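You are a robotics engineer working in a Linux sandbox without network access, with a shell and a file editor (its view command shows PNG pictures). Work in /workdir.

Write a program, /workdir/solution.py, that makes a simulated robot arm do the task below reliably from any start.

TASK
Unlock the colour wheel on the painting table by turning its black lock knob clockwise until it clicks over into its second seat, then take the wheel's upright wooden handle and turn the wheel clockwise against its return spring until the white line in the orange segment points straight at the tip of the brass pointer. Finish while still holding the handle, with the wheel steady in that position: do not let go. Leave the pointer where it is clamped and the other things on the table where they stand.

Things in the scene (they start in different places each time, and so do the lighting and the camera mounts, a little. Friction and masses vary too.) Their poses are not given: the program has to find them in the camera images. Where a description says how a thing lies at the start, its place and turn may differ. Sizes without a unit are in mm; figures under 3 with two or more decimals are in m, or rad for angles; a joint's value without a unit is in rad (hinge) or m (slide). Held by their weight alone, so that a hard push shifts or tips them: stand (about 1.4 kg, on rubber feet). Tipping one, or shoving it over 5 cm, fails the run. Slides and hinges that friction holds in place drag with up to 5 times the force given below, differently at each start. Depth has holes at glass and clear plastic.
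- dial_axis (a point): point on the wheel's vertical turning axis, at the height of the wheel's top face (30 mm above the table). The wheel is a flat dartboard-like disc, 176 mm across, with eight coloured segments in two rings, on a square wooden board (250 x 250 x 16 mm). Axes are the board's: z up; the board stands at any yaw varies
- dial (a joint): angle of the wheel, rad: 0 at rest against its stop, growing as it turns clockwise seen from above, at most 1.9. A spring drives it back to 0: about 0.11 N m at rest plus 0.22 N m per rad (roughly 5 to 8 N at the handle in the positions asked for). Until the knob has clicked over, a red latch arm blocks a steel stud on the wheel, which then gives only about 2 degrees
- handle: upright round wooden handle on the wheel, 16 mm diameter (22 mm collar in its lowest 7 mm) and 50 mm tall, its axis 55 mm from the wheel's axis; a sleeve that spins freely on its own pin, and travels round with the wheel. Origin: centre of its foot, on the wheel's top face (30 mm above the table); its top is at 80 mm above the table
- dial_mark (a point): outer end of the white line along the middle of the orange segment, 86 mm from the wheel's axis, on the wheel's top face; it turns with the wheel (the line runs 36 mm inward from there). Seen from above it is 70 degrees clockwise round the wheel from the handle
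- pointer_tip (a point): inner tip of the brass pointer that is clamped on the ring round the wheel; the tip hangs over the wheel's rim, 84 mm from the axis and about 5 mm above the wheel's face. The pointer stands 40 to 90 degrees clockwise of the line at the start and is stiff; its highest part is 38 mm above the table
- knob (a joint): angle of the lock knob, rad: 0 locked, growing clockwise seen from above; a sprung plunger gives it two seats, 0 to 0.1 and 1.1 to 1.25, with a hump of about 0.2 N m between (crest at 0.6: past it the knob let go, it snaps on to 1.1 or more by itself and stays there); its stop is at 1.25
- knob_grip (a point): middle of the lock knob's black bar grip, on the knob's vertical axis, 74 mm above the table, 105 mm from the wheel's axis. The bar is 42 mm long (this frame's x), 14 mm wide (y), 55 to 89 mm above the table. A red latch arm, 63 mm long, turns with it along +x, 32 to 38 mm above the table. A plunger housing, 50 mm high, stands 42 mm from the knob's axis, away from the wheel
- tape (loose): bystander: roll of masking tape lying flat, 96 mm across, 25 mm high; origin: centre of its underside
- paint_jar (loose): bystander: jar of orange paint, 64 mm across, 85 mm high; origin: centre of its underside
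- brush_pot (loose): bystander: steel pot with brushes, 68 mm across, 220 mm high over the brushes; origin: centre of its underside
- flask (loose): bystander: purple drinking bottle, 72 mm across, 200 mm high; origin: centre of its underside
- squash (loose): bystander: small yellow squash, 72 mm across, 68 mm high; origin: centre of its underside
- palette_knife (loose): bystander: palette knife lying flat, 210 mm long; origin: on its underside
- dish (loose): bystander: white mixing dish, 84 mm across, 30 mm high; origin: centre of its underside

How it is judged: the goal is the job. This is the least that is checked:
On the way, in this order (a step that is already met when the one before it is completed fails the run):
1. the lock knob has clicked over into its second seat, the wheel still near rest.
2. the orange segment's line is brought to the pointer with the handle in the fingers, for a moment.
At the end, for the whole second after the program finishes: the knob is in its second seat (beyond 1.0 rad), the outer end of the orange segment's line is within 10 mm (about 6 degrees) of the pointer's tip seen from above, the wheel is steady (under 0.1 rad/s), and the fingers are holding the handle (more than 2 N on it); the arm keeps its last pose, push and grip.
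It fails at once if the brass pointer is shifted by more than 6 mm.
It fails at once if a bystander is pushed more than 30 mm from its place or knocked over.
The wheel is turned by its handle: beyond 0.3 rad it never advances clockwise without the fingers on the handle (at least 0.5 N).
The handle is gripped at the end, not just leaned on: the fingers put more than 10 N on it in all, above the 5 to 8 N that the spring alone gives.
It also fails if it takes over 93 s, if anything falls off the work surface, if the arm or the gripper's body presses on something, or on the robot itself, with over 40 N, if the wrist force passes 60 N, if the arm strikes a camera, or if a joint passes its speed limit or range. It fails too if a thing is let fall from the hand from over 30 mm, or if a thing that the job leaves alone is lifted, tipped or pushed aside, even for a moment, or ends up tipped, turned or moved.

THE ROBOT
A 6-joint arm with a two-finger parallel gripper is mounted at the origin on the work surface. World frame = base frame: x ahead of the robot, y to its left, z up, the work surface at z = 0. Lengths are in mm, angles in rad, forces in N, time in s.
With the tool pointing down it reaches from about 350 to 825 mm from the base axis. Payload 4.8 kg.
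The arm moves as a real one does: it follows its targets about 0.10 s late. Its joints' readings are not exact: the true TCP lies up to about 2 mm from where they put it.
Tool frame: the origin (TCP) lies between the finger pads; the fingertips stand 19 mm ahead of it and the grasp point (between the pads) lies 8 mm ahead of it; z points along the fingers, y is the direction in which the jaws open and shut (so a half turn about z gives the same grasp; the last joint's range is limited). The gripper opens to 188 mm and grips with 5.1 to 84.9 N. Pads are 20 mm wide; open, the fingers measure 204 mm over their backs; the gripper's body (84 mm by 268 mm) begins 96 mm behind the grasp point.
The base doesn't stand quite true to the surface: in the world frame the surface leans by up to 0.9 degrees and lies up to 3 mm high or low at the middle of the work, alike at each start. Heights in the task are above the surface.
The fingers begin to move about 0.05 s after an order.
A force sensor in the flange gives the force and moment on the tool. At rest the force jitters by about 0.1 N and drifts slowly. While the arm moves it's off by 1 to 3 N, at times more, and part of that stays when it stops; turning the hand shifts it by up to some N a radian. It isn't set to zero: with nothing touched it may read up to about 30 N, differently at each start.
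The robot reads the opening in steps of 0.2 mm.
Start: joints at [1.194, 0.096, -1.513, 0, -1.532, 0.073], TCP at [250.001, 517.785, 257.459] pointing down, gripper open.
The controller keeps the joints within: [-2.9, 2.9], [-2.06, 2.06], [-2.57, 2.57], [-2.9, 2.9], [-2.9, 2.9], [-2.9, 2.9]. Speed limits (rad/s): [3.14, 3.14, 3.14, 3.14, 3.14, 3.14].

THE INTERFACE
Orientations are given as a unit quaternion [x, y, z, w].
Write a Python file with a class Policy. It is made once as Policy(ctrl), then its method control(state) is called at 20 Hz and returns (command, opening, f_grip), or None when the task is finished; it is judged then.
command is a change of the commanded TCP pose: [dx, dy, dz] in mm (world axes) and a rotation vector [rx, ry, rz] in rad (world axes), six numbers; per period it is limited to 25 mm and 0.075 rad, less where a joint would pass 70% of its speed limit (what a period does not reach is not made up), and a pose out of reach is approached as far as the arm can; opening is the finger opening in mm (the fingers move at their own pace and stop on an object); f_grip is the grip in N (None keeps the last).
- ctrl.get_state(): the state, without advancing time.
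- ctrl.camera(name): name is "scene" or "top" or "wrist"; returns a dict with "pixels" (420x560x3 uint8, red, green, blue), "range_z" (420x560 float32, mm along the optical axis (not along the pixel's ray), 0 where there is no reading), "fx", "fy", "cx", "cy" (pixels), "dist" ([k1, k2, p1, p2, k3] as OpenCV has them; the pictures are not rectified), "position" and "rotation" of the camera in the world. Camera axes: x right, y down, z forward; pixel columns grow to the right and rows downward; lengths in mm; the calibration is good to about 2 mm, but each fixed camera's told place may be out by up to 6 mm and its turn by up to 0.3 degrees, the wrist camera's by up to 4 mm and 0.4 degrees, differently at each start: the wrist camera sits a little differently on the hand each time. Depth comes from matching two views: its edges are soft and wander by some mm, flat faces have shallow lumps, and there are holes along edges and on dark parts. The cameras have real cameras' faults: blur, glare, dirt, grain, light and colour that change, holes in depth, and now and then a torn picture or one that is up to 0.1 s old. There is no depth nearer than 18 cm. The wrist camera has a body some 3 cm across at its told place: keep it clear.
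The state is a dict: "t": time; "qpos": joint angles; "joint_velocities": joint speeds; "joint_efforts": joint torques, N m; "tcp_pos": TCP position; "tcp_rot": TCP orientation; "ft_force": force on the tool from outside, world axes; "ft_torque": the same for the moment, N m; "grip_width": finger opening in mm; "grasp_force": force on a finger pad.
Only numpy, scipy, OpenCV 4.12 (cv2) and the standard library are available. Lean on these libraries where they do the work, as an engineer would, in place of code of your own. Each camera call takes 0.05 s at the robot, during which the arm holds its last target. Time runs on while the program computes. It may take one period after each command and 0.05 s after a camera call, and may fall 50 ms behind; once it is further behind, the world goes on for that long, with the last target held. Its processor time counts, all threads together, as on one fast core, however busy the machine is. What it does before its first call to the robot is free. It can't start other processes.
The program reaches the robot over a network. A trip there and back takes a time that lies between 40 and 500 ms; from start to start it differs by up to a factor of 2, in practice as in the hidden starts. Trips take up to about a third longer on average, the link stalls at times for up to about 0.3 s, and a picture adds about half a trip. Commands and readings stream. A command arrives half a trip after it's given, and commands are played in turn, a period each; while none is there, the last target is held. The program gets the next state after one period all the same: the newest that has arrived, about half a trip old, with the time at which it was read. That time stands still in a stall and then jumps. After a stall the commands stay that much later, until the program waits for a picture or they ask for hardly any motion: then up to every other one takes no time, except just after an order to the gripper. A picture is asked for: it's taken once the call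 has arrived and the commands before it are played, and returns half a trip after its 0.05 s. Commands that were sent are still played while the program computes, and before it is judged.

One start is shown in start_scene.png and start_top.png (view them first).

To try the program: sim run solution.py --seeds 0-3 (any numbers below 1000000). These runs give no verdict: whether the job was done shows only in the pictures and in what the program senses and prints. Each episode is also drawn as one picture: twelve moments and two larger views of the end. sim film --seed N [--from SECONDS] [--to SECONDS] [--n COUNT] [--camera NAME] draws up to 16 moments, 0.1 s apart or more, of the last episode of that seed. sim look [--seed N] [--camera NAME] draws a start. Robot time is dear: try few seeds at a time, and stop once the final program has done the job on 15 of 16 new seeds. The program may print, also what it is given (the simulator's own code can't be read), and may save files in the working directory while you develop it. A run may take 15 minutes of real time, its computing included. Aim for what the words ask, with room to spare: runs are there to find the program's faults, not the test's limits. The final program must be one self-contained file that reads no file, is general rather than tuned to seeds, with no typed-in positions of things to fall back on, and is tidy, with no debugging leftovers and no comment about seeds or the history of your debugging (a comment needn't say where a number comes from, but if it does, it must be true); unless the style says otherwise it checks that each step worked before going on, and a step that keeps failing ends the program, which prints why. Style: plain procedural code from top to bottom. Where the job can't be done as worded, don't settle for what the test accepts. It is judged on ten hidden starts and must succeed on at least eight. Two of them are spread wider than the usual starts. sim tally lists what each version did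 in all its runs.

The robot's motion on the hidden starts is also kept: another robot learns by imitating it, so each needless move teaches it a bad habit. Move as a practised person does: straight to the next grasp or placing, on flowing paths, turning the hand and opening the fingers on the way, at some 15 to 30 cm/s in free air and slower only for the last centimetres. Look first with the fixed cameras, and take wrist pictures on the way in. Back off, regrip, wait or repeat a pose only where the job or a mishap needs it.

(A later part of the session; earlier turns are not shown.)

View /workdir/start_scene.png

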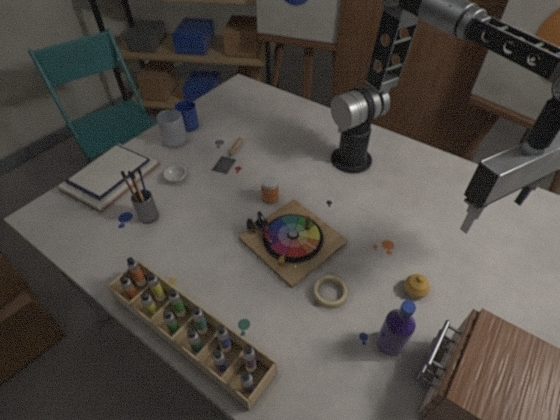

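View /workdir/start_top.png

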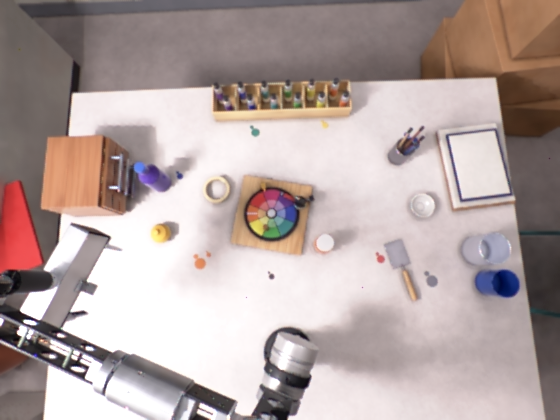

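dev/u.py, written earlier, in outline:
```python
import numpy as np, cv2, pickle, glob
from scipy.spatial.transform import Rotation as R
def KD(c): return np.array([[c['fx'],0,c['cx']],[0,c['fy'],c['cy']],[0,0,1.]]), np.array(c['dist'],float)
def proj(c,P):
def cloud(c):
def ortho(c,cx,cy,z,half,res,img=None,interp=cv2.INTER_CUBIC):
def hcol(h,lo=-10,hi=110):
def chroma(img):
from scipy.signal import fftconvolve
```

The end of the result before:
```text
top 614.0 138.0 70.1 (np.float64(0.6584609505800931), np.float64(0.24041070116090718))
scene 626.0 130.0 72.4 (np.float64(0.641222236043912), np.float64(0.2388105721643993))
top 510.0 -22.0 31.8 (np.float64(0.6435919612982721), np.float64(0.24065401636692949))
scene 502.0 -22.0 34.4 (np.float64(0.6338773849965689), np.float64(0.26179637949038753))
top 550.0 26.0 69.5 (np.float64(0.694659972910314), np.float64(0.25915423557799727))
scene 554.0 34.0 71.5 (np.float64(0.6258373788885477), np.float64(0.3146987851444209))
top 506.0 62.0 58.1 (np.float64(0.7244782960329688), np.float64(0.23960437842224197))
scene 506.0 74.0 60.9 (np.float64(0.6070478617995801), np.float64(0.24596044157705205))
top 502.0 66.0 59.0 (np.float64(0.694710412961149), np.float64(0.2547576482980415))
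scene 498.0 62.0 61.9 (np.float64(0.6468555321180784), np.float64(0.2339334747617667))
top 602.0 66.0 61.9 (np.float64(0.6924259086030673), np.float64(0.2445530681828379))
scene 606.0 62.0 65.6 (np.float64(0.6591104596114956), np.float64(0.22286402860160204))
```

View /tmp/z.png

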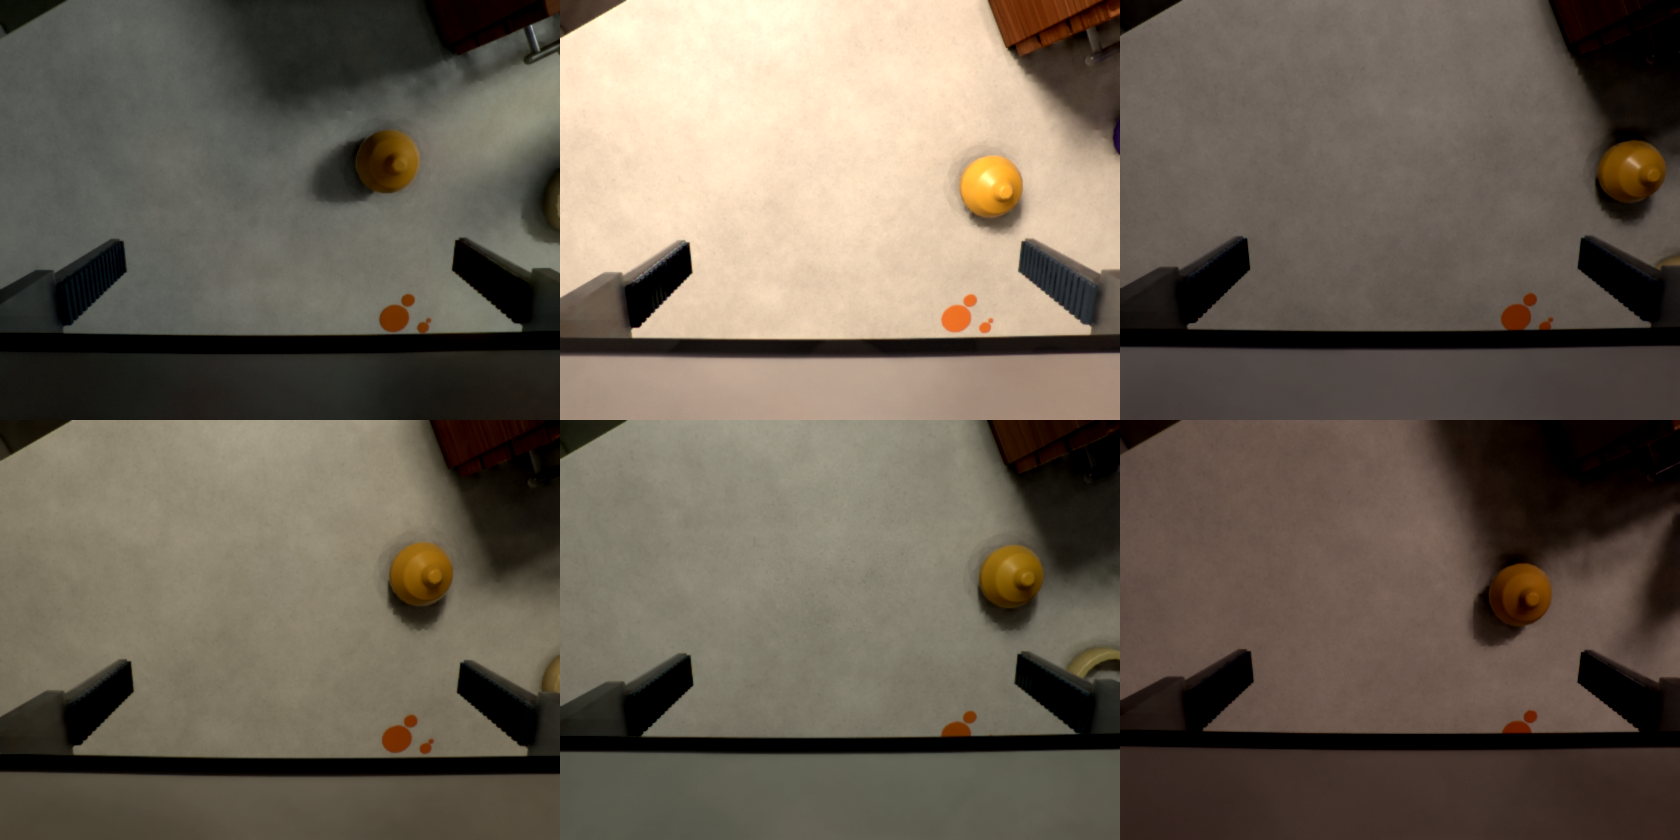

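```bash
cd /workdir; (cat dev/u.py; cat <<'E'
import os
def down(yaw): return R.from_euler('z',yaw)*R.from_euler('x',np.pi)
class Policy:
    def __init__(s,ctrl): s.c=ctrl; s.g=None
    def control(s,st):
        s.st=st
        if s.g is None: s.g=s.run()
        return next(s.g,None)
    def move(s,p,yaw,w,T):
        n=int(T*20); p0=s.p.copy(); r0=s.r; rv=(down(yaw)*r0.inv()).as_rotvec(); a0=0
        for i in range(1,n+1):
            u=i/n; a=u*u*(3-2*u)
            s.log.append((s.st,s.p.copy()))
            yield np.r_[(p-p0)*(a-a0),rv*(a-a0)],w,None
            a0=a
        s.p=np.array(p); s.r=down(yaw)
        for i in range(14):
            s.log.append((s.st,s.p.copy()))
            yield np.zeros(6),w,None
    def run(s):
        s.log=[]; s.p=s.st['tcp_pos'].copy(); s.r=R.from_quat(s.st['tcp_rot'])
        d={'top':s.c.camera('top'),'w':[(s.c.camera('wrist'),s.st)]}
        x,y,a,_,_=coarse(d['top']); a+=np.radians(29)
        e=lambda t:np.array([np.cos(t),np.sin(t),0])
        C=np.array([x,y,0]); K=C+105*e(a-np.radians(145)); yaw=a-np.radians(20)
        for p,yw,w,T in [(K+[0,0,190],yaw,50,3),(K+[0,0,140],yaw,50,.8),(K+[0,0,140],yaw-1.1,50,1.3),(C+55*e(a+1.22)+[0,0,135],yaw-1.1,50,1.2),(C+[0,0,135],yaw-2.2,16,1.3)]:
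            yield from s.move(p,yw,w,T)
            c=s.c.camera('wrist'); st=s.c.get_state(); d['w'].append((c,st))
            print(st['t'],p.round(1),(st['tcp_pos']-p).round(2),(R.from_quat(st['tcp_rot'])*s.r.inv()).as_rotvec().round(4),st['ft_force'].round(1),st['grip_width'],st['qpos'].round(2))
        d['log']=s.log
        pickle.dump(d,open(f'/workdir/data/hov_{int(x)}_{int(y)}.pkl','wb'))
E
) > dev/hov.py; sim run dev/hov.py --seeds 0-2; ls data pics
```

```text
seed 0: ran (16.46 s)
  peaks (forces smoothed over 0.04 s; joint_speed as a share of its limit): {'wrist_N': 6.99, 'joint_speed': 0.41}
  printed:
    5.25 [ 520.6 -126.5  190. ] [ 3.7  -0.59  0.32] [-0.0009 -0.0055 -0.0029] [  8.9  12.8 -23.9] 49.965999999999994 [-0.16  0.02 -1.72  0.   -1.4  -0.87]
    7.3167 [ 520.6 -126.5  140. ] [ 3.84 -0.63  0.44] [-0.0009 -0.0058 -0.0035] [  9.4  13.6 -23.5] 49.965999999999994 [-0.16  0.05 -1.79 -0.   -1.3  -0.87]
    9.9667 [ 520.6 -126.5  140. ] [ 3.7  -0.42  0.13] [-0.0053 -0.0016 -0.0032] [ 12.1   6.  -23.5] 49.965999999999994 [-0.16  0.05 -1.79 -0.01 -1.31  0.24]
    12.375 [474.2  19.7 135. ] [ 3.7  -0.39  0.27] [-0.0054 -0.0014 -0.0028] [ 12.5   7.5 -23.8] 49.965999999999994 [ 0.13 -0.11 -1.95 -0.01 -1.3   0.53]
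    15.0 [510. -22. 135.] [ 3.84 -0.51  0.3 ] [-0.0039  0.0037 -0.0032] [  8.1   1.4 -24.1] 15.935999999999998 [ 0.04 -0.01 -1.85 -0.   -1.3   1.53]
seed 1: ran (15.44 s)
  peaks (forces smoothed over 0.04 s; joint_speed as a share of its limit): {'wrist_N': 2.42, 'joint_speed': 0.4}
  printed:
    4.8833 [687.1  62.6 190. ] [ 3.72 -0.44  0.34] [ 0.003  -0.0047 -0.0026] [  2.4 -12.2  -6.6] 49.965999999999994 [ 0.15  0.42 -1.26  0.   -1.46 -1.23]
    6.8 [687.1  62.6 140. ] [ 3.89 -0.46  0.47] [ 0.0031 -0.0051 -0.0033] [  2.4 -12.2  -6. ] 49.965999999999994 [ 0.15  0.44 -1.33  0.   -1.37 -1.23]
    9.25 [687.1  62.6 140. ] [ 3.22 -0.41 -0.45] [-0.0033 -0.0034 -0.0031] [ -1.5 -13.9  -5.7] 49.965999999999994 [ 0.15  0.44 -1.33 -0.   -1.37 -0.13]
    11.55 [560.  148.5 135. ] [ 3.79 -0.43  0.37] [-0.0033 -0.0047 -0.0026] [ -0.5 -14.3  -5.9] 49.965999999999994 [ 0.33  0.16 -1.67 -0.   -1.3   0.05]
    14.025 [614. 138. 135.] [ 3.86 -0.8   0.32] [-0.0058  0.0005 -0.0034] [ -4.5 -10.6  -6. ] 15.935999999999998 [ 0.29  0.29 -1.52 -0.01 -1.33  1.11]
seed 2: ran (16.68 s)
  peaks (forces smoothed over 0.04 s; joint_speed as a share of its limit): {'wrist_N': 2.49, 'joint_speed': 0.41}
  printed:
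    5.3 [561.8 -26.9 190. ] [ 3.77 -0.42  0.34] [ 0.0019 -0.0053 -0.0026] [  0.1  -4.5 -19.7] 49.965999999999994 [ 0.02  0.09 -1.65  0.   -1.4  -1.14]
    7.4333 [561.8 -26.9 140. ] [ 3.94 -0.43  0.47] [ 0.0019 -0.0057 -0.0031] [ -1.   -5.3 -20. ] 49.965999999999994 [ 0.02  0.11 -1.71  0.   -1.31 -1.14]
    10.1 [561.8 -26.9 140. ] [ 3.4  -0.42 -0.12] [-0.004  -0.0031 -0.0031] [ -2.4  -6.5 -20.4] 49.965999999999994 [ 0.03  0.12 -1.72 -0.   -1.31 -0.04]
    12.6167 [455.4  83.5 135. ] [ 3.85 -0.45  0.39] [-0.0042 -0.004  -0.0027] [ -1.1  -6.4 -20. ] 49.965999999999994 [ 0.27 -0.14 -1.98 -0.01 -1.3   0.21]
    15.1833 [506.  62. 135.] [ 3.93 -0.54  0.3 ] [-0.0056  0.0014 -0.0031] [ -3.6  -4.9 -20.3] 15.935999999999998 [ 0.21 -0.01 -1.86 -0.01 -1.3   1.24]
seed 0 drawn, picture: /workdir/pics/film_9_0.png
seed 1 drawn, picture: /workdir/pics/film_9_1.png
seed 2 drawn, picture: /workdir/pics/film_9_2.png
3 run
data:
hov_506_62.pkl
hov_510_-22.pkl
hov_614_138.pkl
start_0_1069.pkl
start_1_1067.pkl
start_2_1070.pkl
start_3_1068.pkl
start_4_1673.pkl
start_5_1712.pkl

pics:
film_9_0.png
film_9_1.png
film_9_2.png
look_1.png
look_2.png
look_3.png
```

```bash
cd /workdir/dev; python3 -c "
from u import *
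np.set_printoptions(suppress=True,precision=2,linewidth=200)
d=pickle.load(open('../data/hov_510_-22.pkl','rb'))
for st,p in d['log'][:110]: print(round(st['t'],3),st['tcp_pos'],st['ft_force'],st['grip_width'],R.from_quat(st['tcp_rot']).as_euler('xyz',degrees=True))
rows=[]
for f in sorted(glob.glob('../data/hov*')):
    d=pickle.load(open(f,'rb'))
    rows.append(np.hstack([c['pixels'][...,::-1] for c,s in d['w'][1:5]]))
cv2.imwrite('/tmp/z.png',np.vstack(rows))
"
```

View /tmp/z.png

View /workdir/pics/film_9_1.png

```text
0.0 [246.25 518.23 257.15] [  7.52  14.02 -23.45] 188.078 [-179.75    0.21   64.4 ]
1.033 [246.25 518.25 257.22] [  7.57  13.75 -23.41] 188.078 [-179.75    0.2    64.39]
1.05 [246.26 518.24 257.22] [  7.43  13.55 -23.56] 188.078 [-179.76    0.2    64.39]
1.1 [246.27 518.24 257.23] [  7.53  13.67 -23.54] 188.078 [-179.75    0.2    64.39]
1.142 [246.24 518.27 257.19] [  7.56  13.69 -23.59] 188.078 [-179.75    0.2    64.4 ]
1.183 [246.2  518.24 257.2 ] [  7.64  13.55 -23.54] 188.078 [-179.75    0.21   64.4 ]
1.233 [246.24 518.24 257.22] [  7.5   13.56 -23.67] 188.078 [-179.75    0.2    64.4 ]
1.333 [246.22 518.26 257.24] [  7.49  13.74 -23.45] 188.078 [-179.75    0.2    64.4 ]
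1.383 [246.27 518.26 257.23] [  7.52  13.64 -23.45] 188.078 [-179.75    0.2    64.39]
1.442 [246.21 518.22 257.29] [  7.7   13.68 -24.31] 181.438 [-179.75    0.19   64.4 ]
1.492 [246.5  518.08 258.4 ] [  7.08  14.69 -24.2 ] 171.31199999999998 [-179.73    0.08   64.39]
1.525 [247.4  517.67 259.42] [  6.7   14.89 -22.34] 163.84199999999998 [-179.73   -0.07   64.35]
1.567 [249.01 516.58 259.86] [  6.11  14.91 -22.91] 154.048 [-179.75   -0.29   64.28]
1.617 [251.45 514.19 259.22] [  7.05  15.46 -23.17] 142.096 [-179.77   -0.5    64.13]
1.65 [253.02 511.31 258.65] [  8.07  16.3  -22.92] 134.128 [-179.8    -0.5    64.01]
1.7 [255.39 505.32 257.62] [  6.48  14.65 -23.7 ] 122.00999999999999 [-179.85   -0.36   63.79]
1.775 [259.69 495.31 256.16] [  6.88  15.95 -24.36] 103.916 [-179.9    -0.26   63.42]
1.808 [261.88 490.3  255.49] [  6.99  15.14 -24.38] 95.782 [-179.92   -0.22   63.22]
1.85 [264.74 483.69 254.65] [  8.01  14.48 -24.2 ] 85.82199999999999 [-179.94   -0.19   62.98]
1.9 [268.45 475.19 253.69] [  8.01  14.3  -23.77] 73.704 [-179.96   -0.17   62.65]
1.992 [275.82 458.19 251.96] [  7.7   15.35 -23.77] 54.779999999999994 [-179.97   -0.17   62.02]
2.0 [276.49 456.51 251.78] [  7.14  14.8  -23.89] 53.949999999999996 [-179.97   -0.17   61.95]
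2.05 [280.94 446.22 250.85] [  9.14  14.93 -23.49] 51.46 [-179.97   -0.18   61.58]
2.1 [285.66 435.33 249.76] [  6.79  14.81 -22.96] 50.464 [-179.98   -0.2    61.17]
2.142 [289.77 425.76 248.78] [  6.5   16.01 -23.79] 50.132 [-179.99   -0.2    60.82]
2.225 [298.46 405.5  246.78] [  6.27  14.06 -23.2 ] 49.965999999999994 [180.    -0.22  60.08]
2.275 [303.96 392.69 245.47] [  8.05  15.43 -22.85] 49.965999999999994 [179.99  -0.23  59.6 ]
2.342 [311.57 374.82 243.64] [  8.43  15.66 -24.24] 49.965999999999994 [179.98  -0.23  58.95]
2.392 [317.3  360.94 242.4 ] [  7.9   12.95 -25.55] 49.965999999999994 [179.95  -0.16  58.39]
2.442 [322.6  347.97 241.77] [ 11.    11.53 -25.88] 49.965999999999994 [179.79   0.24  57.6 ]
2.483 [326.4  343.97 240.69] [  4.14  18.3  -24.83] 49.965999999999994 [179.91  -0.29  57.45]
2.492 [326.99 343.02 240.49] [  4.99  25.15 -27.47] 49.965999999999994 [179.94  -0.39  57.43]
2.542 [329.46 332.48 239.19] [ -2.    20.96 -23.87] 49.965999999999994 [-179.99   -0.34   57.41]
2.625 [341.59 306.07 236.71] [  9.18  12.9  -23.94] 49.965999999999994 [179.87  -0.27  56.37]
2.683 [349.13 288.06 234.87] [  7.48  14.5  -25.06] 49.965999999999994 [179.88  -0.27  55.68]
2.733 [355.39 272.51 233.26] [  9.38  15.19 -25.87] 49.965999999999994 [179.87  -0.24  55.16]
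2.767 [359.48 262.06 232.21] [  9.59  16.73 -25.45] 49.965999999999994 [179.88  -0.21  54.81]
2.817 [365.55 246.27 230.56] [  8.61  14.8  -23.43] 49.965999999999994 [179.89  -0.13  54.31]
2.892 [374.58 222.31 228.08] [  7.73  13.57 -22.87] 49.965999999999994 [179.94   0.    53.54]
2.942 [380.98 205.75 226.47] [  9.88  14.66 -23.55] 49.965999999999994 [179.95   0.1   52.96]
2.958 [383.16 200.39 225.88] [  7.45  13.94 -22.75] 49.965999999999994 [179.96   0.11  52.77]
2.992 [387.75 189.79 224.76] [  8.09  12.3  -23.62] 49.965999999999994 [179.95   0.09  52.4 ]
3.042 [394.63 173.78 223.12] [  8.5   14.4  -21.85] 49.965999999999994 [179.95   0.08  51.82]
3.133 [406.95 144.51 220.86] [  8.28  13.43 -24.31] 49.965999999999994 [179.9   -0.04  50.79]
3.15 [409.23 139.24 220.8 ] [  8.71  13.95 -24.18] 49.965999999999994 [179.87  -0.09  50.6 ]
3.2 [416.08 123.55 219.62] [  8.47  13.05 -22.82] 49.965999999999994 [179.81  -0.19  50.05]
3.267 [423.66 102.37 215.92] [  9.35  13.44 -22.36] 49.965999999999994 [179.87  -0.06  49.29]
3.317 [429.02  86.78 213.29] [  9.43  11.44 -24.21] 49.965999999999994 [179.96   0.08  48.72]
3.375 [436.32  69.21 211.18] [  8.31  12.82 -24.46] 49.965999999999994 [179.97   0.09  48.07]
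3.425 [442.54  54.53 209.67] [  8.11  13.36 -22.97] 49.965999999999994 [179.96   0.08  47.53]
3.475 [448.64  40.15 208.18] [  8.98  14.07 -24.49] 49.965999999999994 [179.96   0.08  47.  ]
3.525 [454.63  26.08 206.75] [ 10.17  13.85 -24.88] 49.965999999999994 [179.95   0.07  46.48]
3.533 [455.57  23.78 206.49] [ 10.24  14.01 -25.88] 49.965999999999994 [179.96   0.07  46.39]
3.575 [460.42  12.32 205.35] [  9.56  12.98 -24.14] 49.965999999999994 [179.96   0.07  45.95]
3.625 [466.05  -1.09 203.96] [  8.47  12.63 -25.76] 49.965999999999994 [179.96   0.06  45.44]
3.725 [476.64 -27.05 201.43] [  8.05  13.27 -23.81] 49.965999999999994 [179.95   0.06  44.41]
3.742 [478.31 -31.31 201.01] [  8.8   13.08 -24.11] 49.965999999999994 [179.95   0.06  44.23]
3.792 [483.1  -43.79 199.83] [  9.53  12.34 -23.36] 49.965999999999994 [179.95   0.05  43.69]
3.875 [490.47 -63.08 197.96] [ 10.37  13.6  -23.5 ] 49.965999999999994 [179.94   0.07  42.88]
3.917 [493.97 -71.1  197.09] [  9.99  14.26 -25.04] 49.965999999999994 [179.94   0.06  42.62]
3.925 [494.68 -72.75 196.91] [  8.68  14.45 -24.34] 49.965999999999994 [179.94   0.06  42.55]
3.975 [498.52 -82.33 195.99] [  9.27  12.08 -23.99] 49.965999999999994 [179.93   0.07  42.19]
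4.075 [505.47 -98.64 194.3 ] [  9.74  12.14 -22.87] 49.965999999999994 [179.92   0.06  41.57]
4.142 [ 510.47 -107.52  193.34] [  9.9   11.67 -24.14] 49.965999999999994 [179.86  -0.    41.24]
4.192 [ 513.79 -113.09  192.65] [ 10.33  12.07 -23.75] 49.965999999999994 [179.82  -0.03  41.04]
4.2 [ 514.3  -113.92  192.51] [ 10.5   12.4  -22.96] 49.965999999999994 [179.82  -0.04  41.01]
4.242 [ 516.66 -117.78  192.04] [ 10.46  11.97 -22.96] 49.965999999999994 [179.79  -0.06  40.88]
4.292 [ 518.95 -121.54  191.46] [  9.76  12.99 -23.98] 49.965999999999994 [179.77  -0.07  40.77]
4.392 [ 522.12 -126.32  190.68] [  9.04  13.07 -24.47] 49.965999999999994 [179.75  -0.09  40.63]
4.433 [ 522.85 -127.16  190.49] [  9.33  13.29 -24.3 ] 49.965999999999994 [179.75  -0.09  40.61]
4.483 [ 523.36 -127.47  190.41] [  9.62  13.35 -24.05] 49.965999999999994 [179.74  -0.1   40.61]
4.508 [ 523.47 -127.49  190.37] [  9.74  13.07 -23.96] 49.965999999999994 [179.74  -0.1   40.62]
4.558 [ 523.7  -127.5   190.45] [  9.83  13.55 -23.86] 49.965999999999994 [179.73  -0.11  40.62]
4.625 [ 523.87 -127.24  190.41] [  9.44  13.25 -23.71] 49.965999999999994 [179.75  -0.15  40.62]
4.675 [ 523.98 -127.23  190.41] [  9.17  13.12 -23.91] 49.965999999999994 [179.75  -0.17  40.61]
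5.283 [ 524.25 -127.04  190.32] [  9.22  13.08 -23.94] 49.965999999999994 [179.76  -0.2   40.61]
5.333 [ 524.25 -127.05  190.28] [  9.08  13.04 -23.8 ] 49.965999999999994 [179.76  -0.21  40.61]
5.433 [ 524.28 -127.02  190.31] [  9.16  13.17 -23.99] 49.965999999999994 [179.76  -0.21  40.6 ]
5.483 [ 524.26 -127.03  190.29] [  9.2   13.07 -23.86] 49.965999999999994 [179.76  -0.21  40.59]
5.533 [ 524.26 -127.04  190.28] [  9.23  12.94 -24.04] 49.965999999999994 [179.76  -0.21  40.59]
5.567 [ 524.29 -127.03  190.35] [  9.14  12.9  -23.86] 49.965999999999994 [179.76  -0.21  40.59]
5.617 [ 524.25 -127.07  190.28] [  9.1   13.06 -23.7 ] 49.965999999999994 [179.76  -0.21  40.58]
5.683 [ 524.31 -127.07  190.28] [  9.29  12.98 -23.67] 49.965999999999994 [179.75  -0.21  40.58]
5.725 [ 524.52 -127.07  190.29] [  9.57  12.67 -23.58] 49.965999999999994 [179.73  -0.23  40.59]
5.775 [ 525.07 -127.18  190.22] [  8.97  12.92 -23.11] 49.965999999999994 [179.66  -0.28  40.58]
5.825 [ 526.07 -127.37  189.66] [  9.34  13.19 -23.59] 49.965999999999994 [179.57  -0.36  40.58]
5.867 [ 526.8  -127.52  188.65] [ 10.47  12.89 -22.3 ] 49.965999999999994 [179.48  -0.43  40.58]
5.917 [ 526.66 -127.43  186.05] [ 10.35  12.31 -22.72] 49.965999999999994 [179.51  -0.41  40.58]
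5.975 [ 526.24 -127.38  181.91] [ 10.21  12.65 -22.06] 49.965999999999994 [179.56  -0.37  40.58]
6.025 [ 525.88 -127.3   177.52] [  9.53  14.07 -22.62] 49.965999999999994 [179.6   -0.34  40.58]
6.075 [ 525.42 -127.24  172.64] [  9.72  14.38 -23.46] 49.965999999999994 [179.65  -0.3   40.58]
6.108 [ 525.06 -127.17  169.42] [ 10.01  13.83 -24.4 ] 49.965999999999994 [179.7   -0.26  40.58]
6.142 [ 524.7  -127.15  166.76] [  8.93  13.39 -23.85] 49.965999999999994 [179.74  -0.22  40.58]
6.192 [ 524.91 -127.14  163.17] [ 10.07  12.34 -22.55] 49.965999999999994 [179.7   -0.25  40.58]
6.275 [ 524.62 -127.13  155.77] [  8.96  13.36 -23.87] 49.965999999999994 [179.73  -0.23  40.58]
6.333 [ 524.39 -127.07  150.85] [  9.23  13.06 -23.1 ] 49.965999999999994 [179.76  -0.21  40.58]
6.383 [ 524.32 -127.05  147.2 ] [  9.96  12.93 -23.55] 49.965999999999994 [179.76  -0.2   40.58]
6.425 [ 524.24 -127.04  144.69] [  8.84  13.06 -24.2 ] 49.965999999999994 [179.77  -0.2   40.58]
6.475 [ 524.16 -127.02  142.35] [  9.26  13.58 -23.54] 49.965999999999994 [179.78  -0.19  40.58]
6.525 [ 524.14 -127.    140.97] [  9.27  12.69 -24.04] 49.965999999999994 [179.78  -0.19  40.58]
6.575 [ 524.19 -127.03  140.42] [  9.32  13.19 -23.74] 49.965999999999994 [179.77  -0.19  40.58]
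6.633 [ 524.34 -127.06  140.42] [  9.43  13.39 -23.24] 49.965999999999994 [179.75  -0.21  40.58]
6.683 [ 524.41 -127.07  140.43] [  9.82  13.35 -23.34] 49.965999999999994 [179.74  -0.22  40.58]
6.733 [ 524.4  -127.05  140.42] [  9.68  13.38 -23.26] 49.965999999999994 [179.75  -0.22  40.58]
6.783 [ 524.4  -127.11  140.45] [  9.41  13.59 -23.27] 49.965999999999994 [179.74  -0.22  40.58]
7.375 [ 524.39 -127.09  140.41] [  9.73  13.65 -23.52] 49.965999999999994 [179.74  -0.22  40.57]
7.425 [ 524.41 -127.08  140.44] [  9.44  13.71 -23.51] 49.965999999999994 [179.74  -0.22  40.57]
7.45 [ 524.31 -127.08  140.36] [  9.56  13.62 -23.36] 49.965999999999994 [179.75  -0.21  40.57]
7.5 [ 524.14 -127.03  140.16] [  9.81  13.57 -23.57] 49.965999999999994 [179.77  -0.2   40.58]
7.583 [ 524.12 -127.02  140.11] [ 10.13  13.72 -23.49] 49.965999999999994 [179.77  -0.2   40.57]
```

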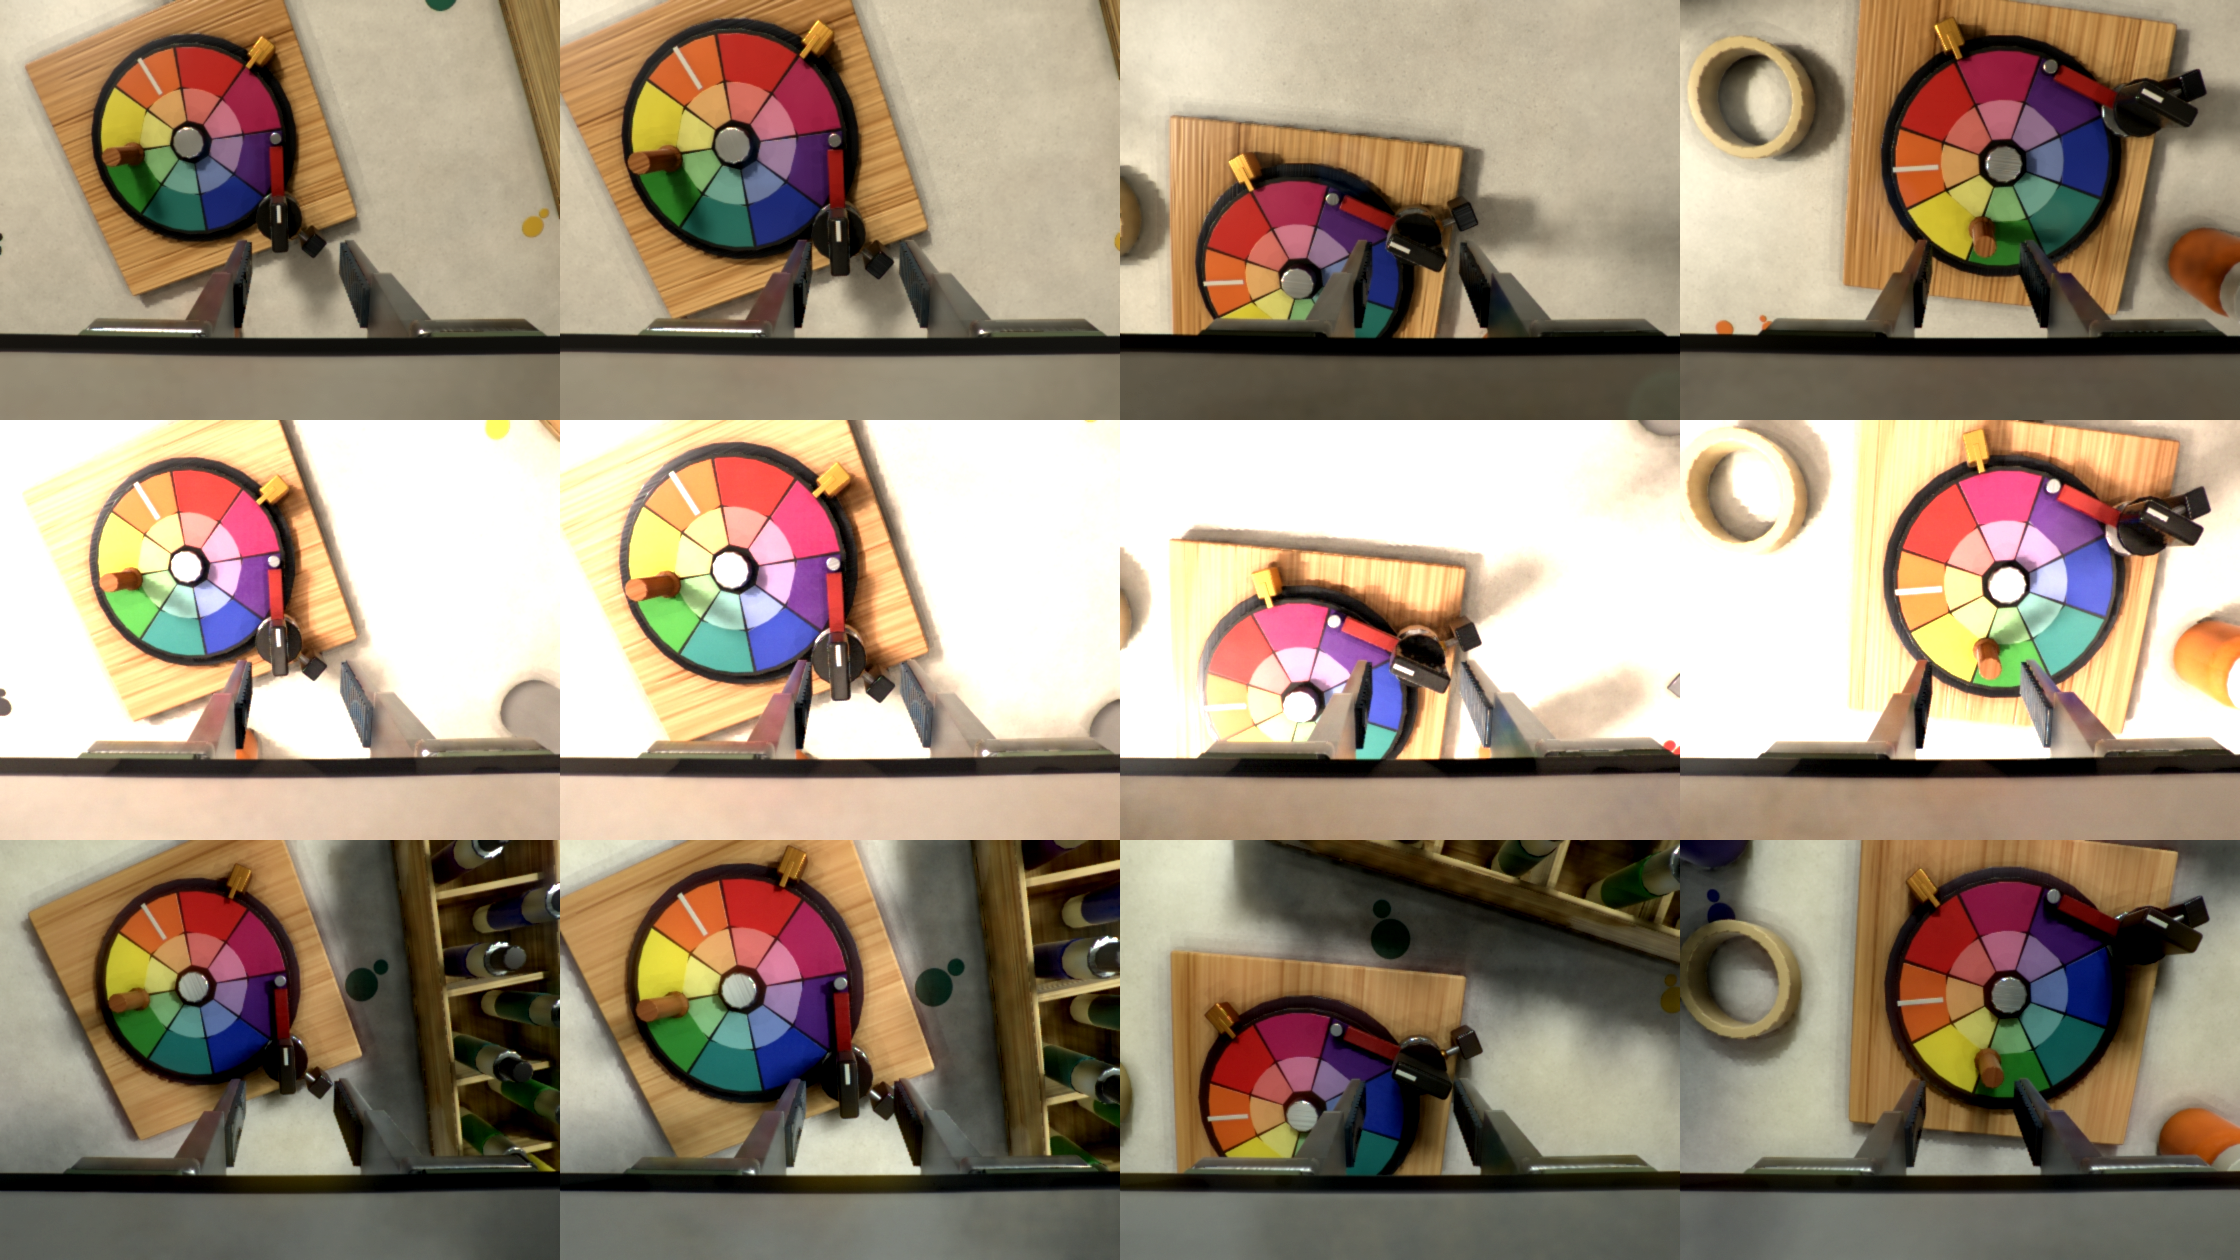

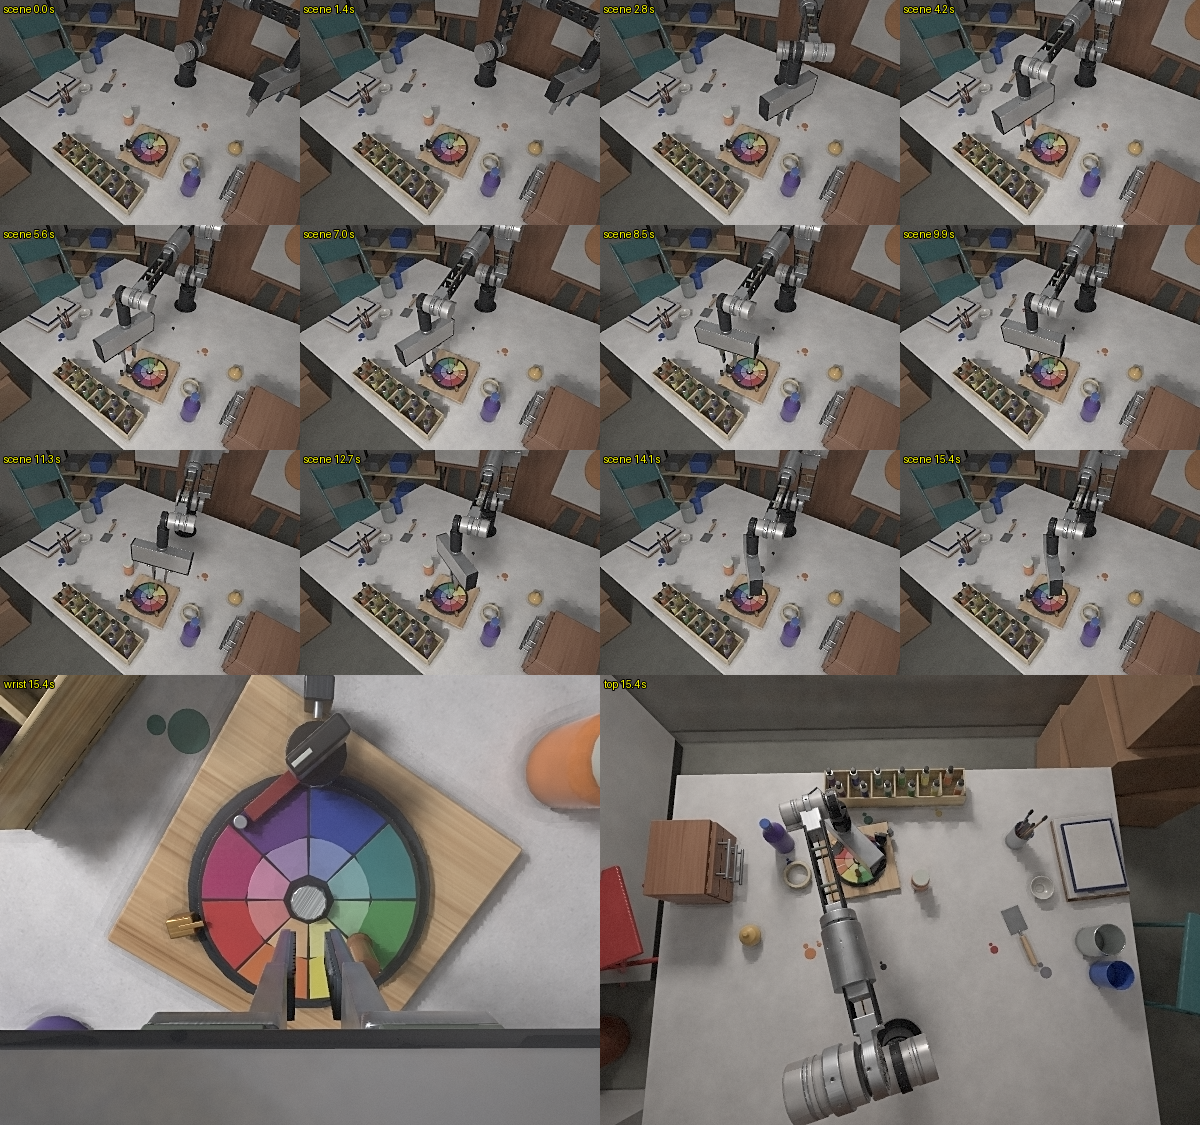

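```bash
cd /workdir/dev; cat > v2.py <<'E'
from u import *
np.set_printoptions(suppress=True,precision=3,linewidth=200)
rows=[]
for f in sorted(glob.glob('../data/start*')):
    d=pickle.load(open(f,'rb'));c=d['wrist'];st=d['state']
    Rt=R.from_quat(st['tcp_rot']); print(Rt.inv().apply(c['position']-st['tcp_pos']),(Rt.inv()*R.from_quat(c['rotation'])).as_quat())
    im=c['pixels'][...,::-1].astype(np.float32); im=(np.clip(im/np.percentile(im,90),0,1)**0.6*255).astype(np.uint8)
    s=5; im=cv2.resize(im,None,fx=s,fy=s,interpolation=cv2.INTER_CUBIC)
    for sg in(-1,1):
        for z in (19,-20):
            for x in (-10,10):
                uv=proj(c,(Rt.apply([x,sg*94,z])+st['tcp_pos'])[None])[0]
                cv2.circle(im,tuple(((uv+.5)*s).astype(int)),3,(0,0,255),-1)
    rows.append(np.hstack([im[225*s:345*s,40*s:150*s],im[225*s:345*s,440*s:550*s]]))
cv2.imwrite('/tmp/z.png',np.vstack([np.hstack(rows[i:i+2]) for i in (0,2,4)]))
d=pickle.load(open('../data/hov_510_-22.pkl','rb'))
for c,st in d['w']:
    Rt=R.from_quat(st['tcp_rot']); print(Rt.inv().apply(c['position']-st['tcp_pos']),(Rt.inv()*R.from_quat(c['rotation'])).as_quat())
E
python3 v2.py
```

View /tmp/z.png

```text
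[  70.626   -9.029 -184.146] [-0.078 -0.078  0.703  0.703]
[  70.626   -9.049 -184.094] [-0.078 -0.078  0.703  0.703]
[  70.621   -9.022 -184.147] [-0.078 -0.078  0.703  0.703]
[  70.626   -8.999 -184.14 ] [-0.078 -0.078  0.703  0.703]
[  70.624   -9.018 -184.142] [-0.078 -0.078  0.703  0.703]
[  70.628   -9.025 -184.119] [-0.078 -0.078  0.703  0.703]
[  70.626   -9.051 -184.094] [-0.078 -0.078  0.703  0.703]
[  70.617   -9.063 -183.993] [-0.078 -0.078  0.703  0.703]
[  70.643   -9.05  -184.002] [-0.078 -0.078  0.703  0.703]
[  70.376   -8.965 -183.557] [ 0.078  0.079 -0.703 -0.703]
[  70.429   -9.474 -184.031] [ 0.078  0.078 -0.702 -0.703]
[  71.326   -8.94  -184.   ] [ 0.078  0.078 -0.703 -0.703]
```

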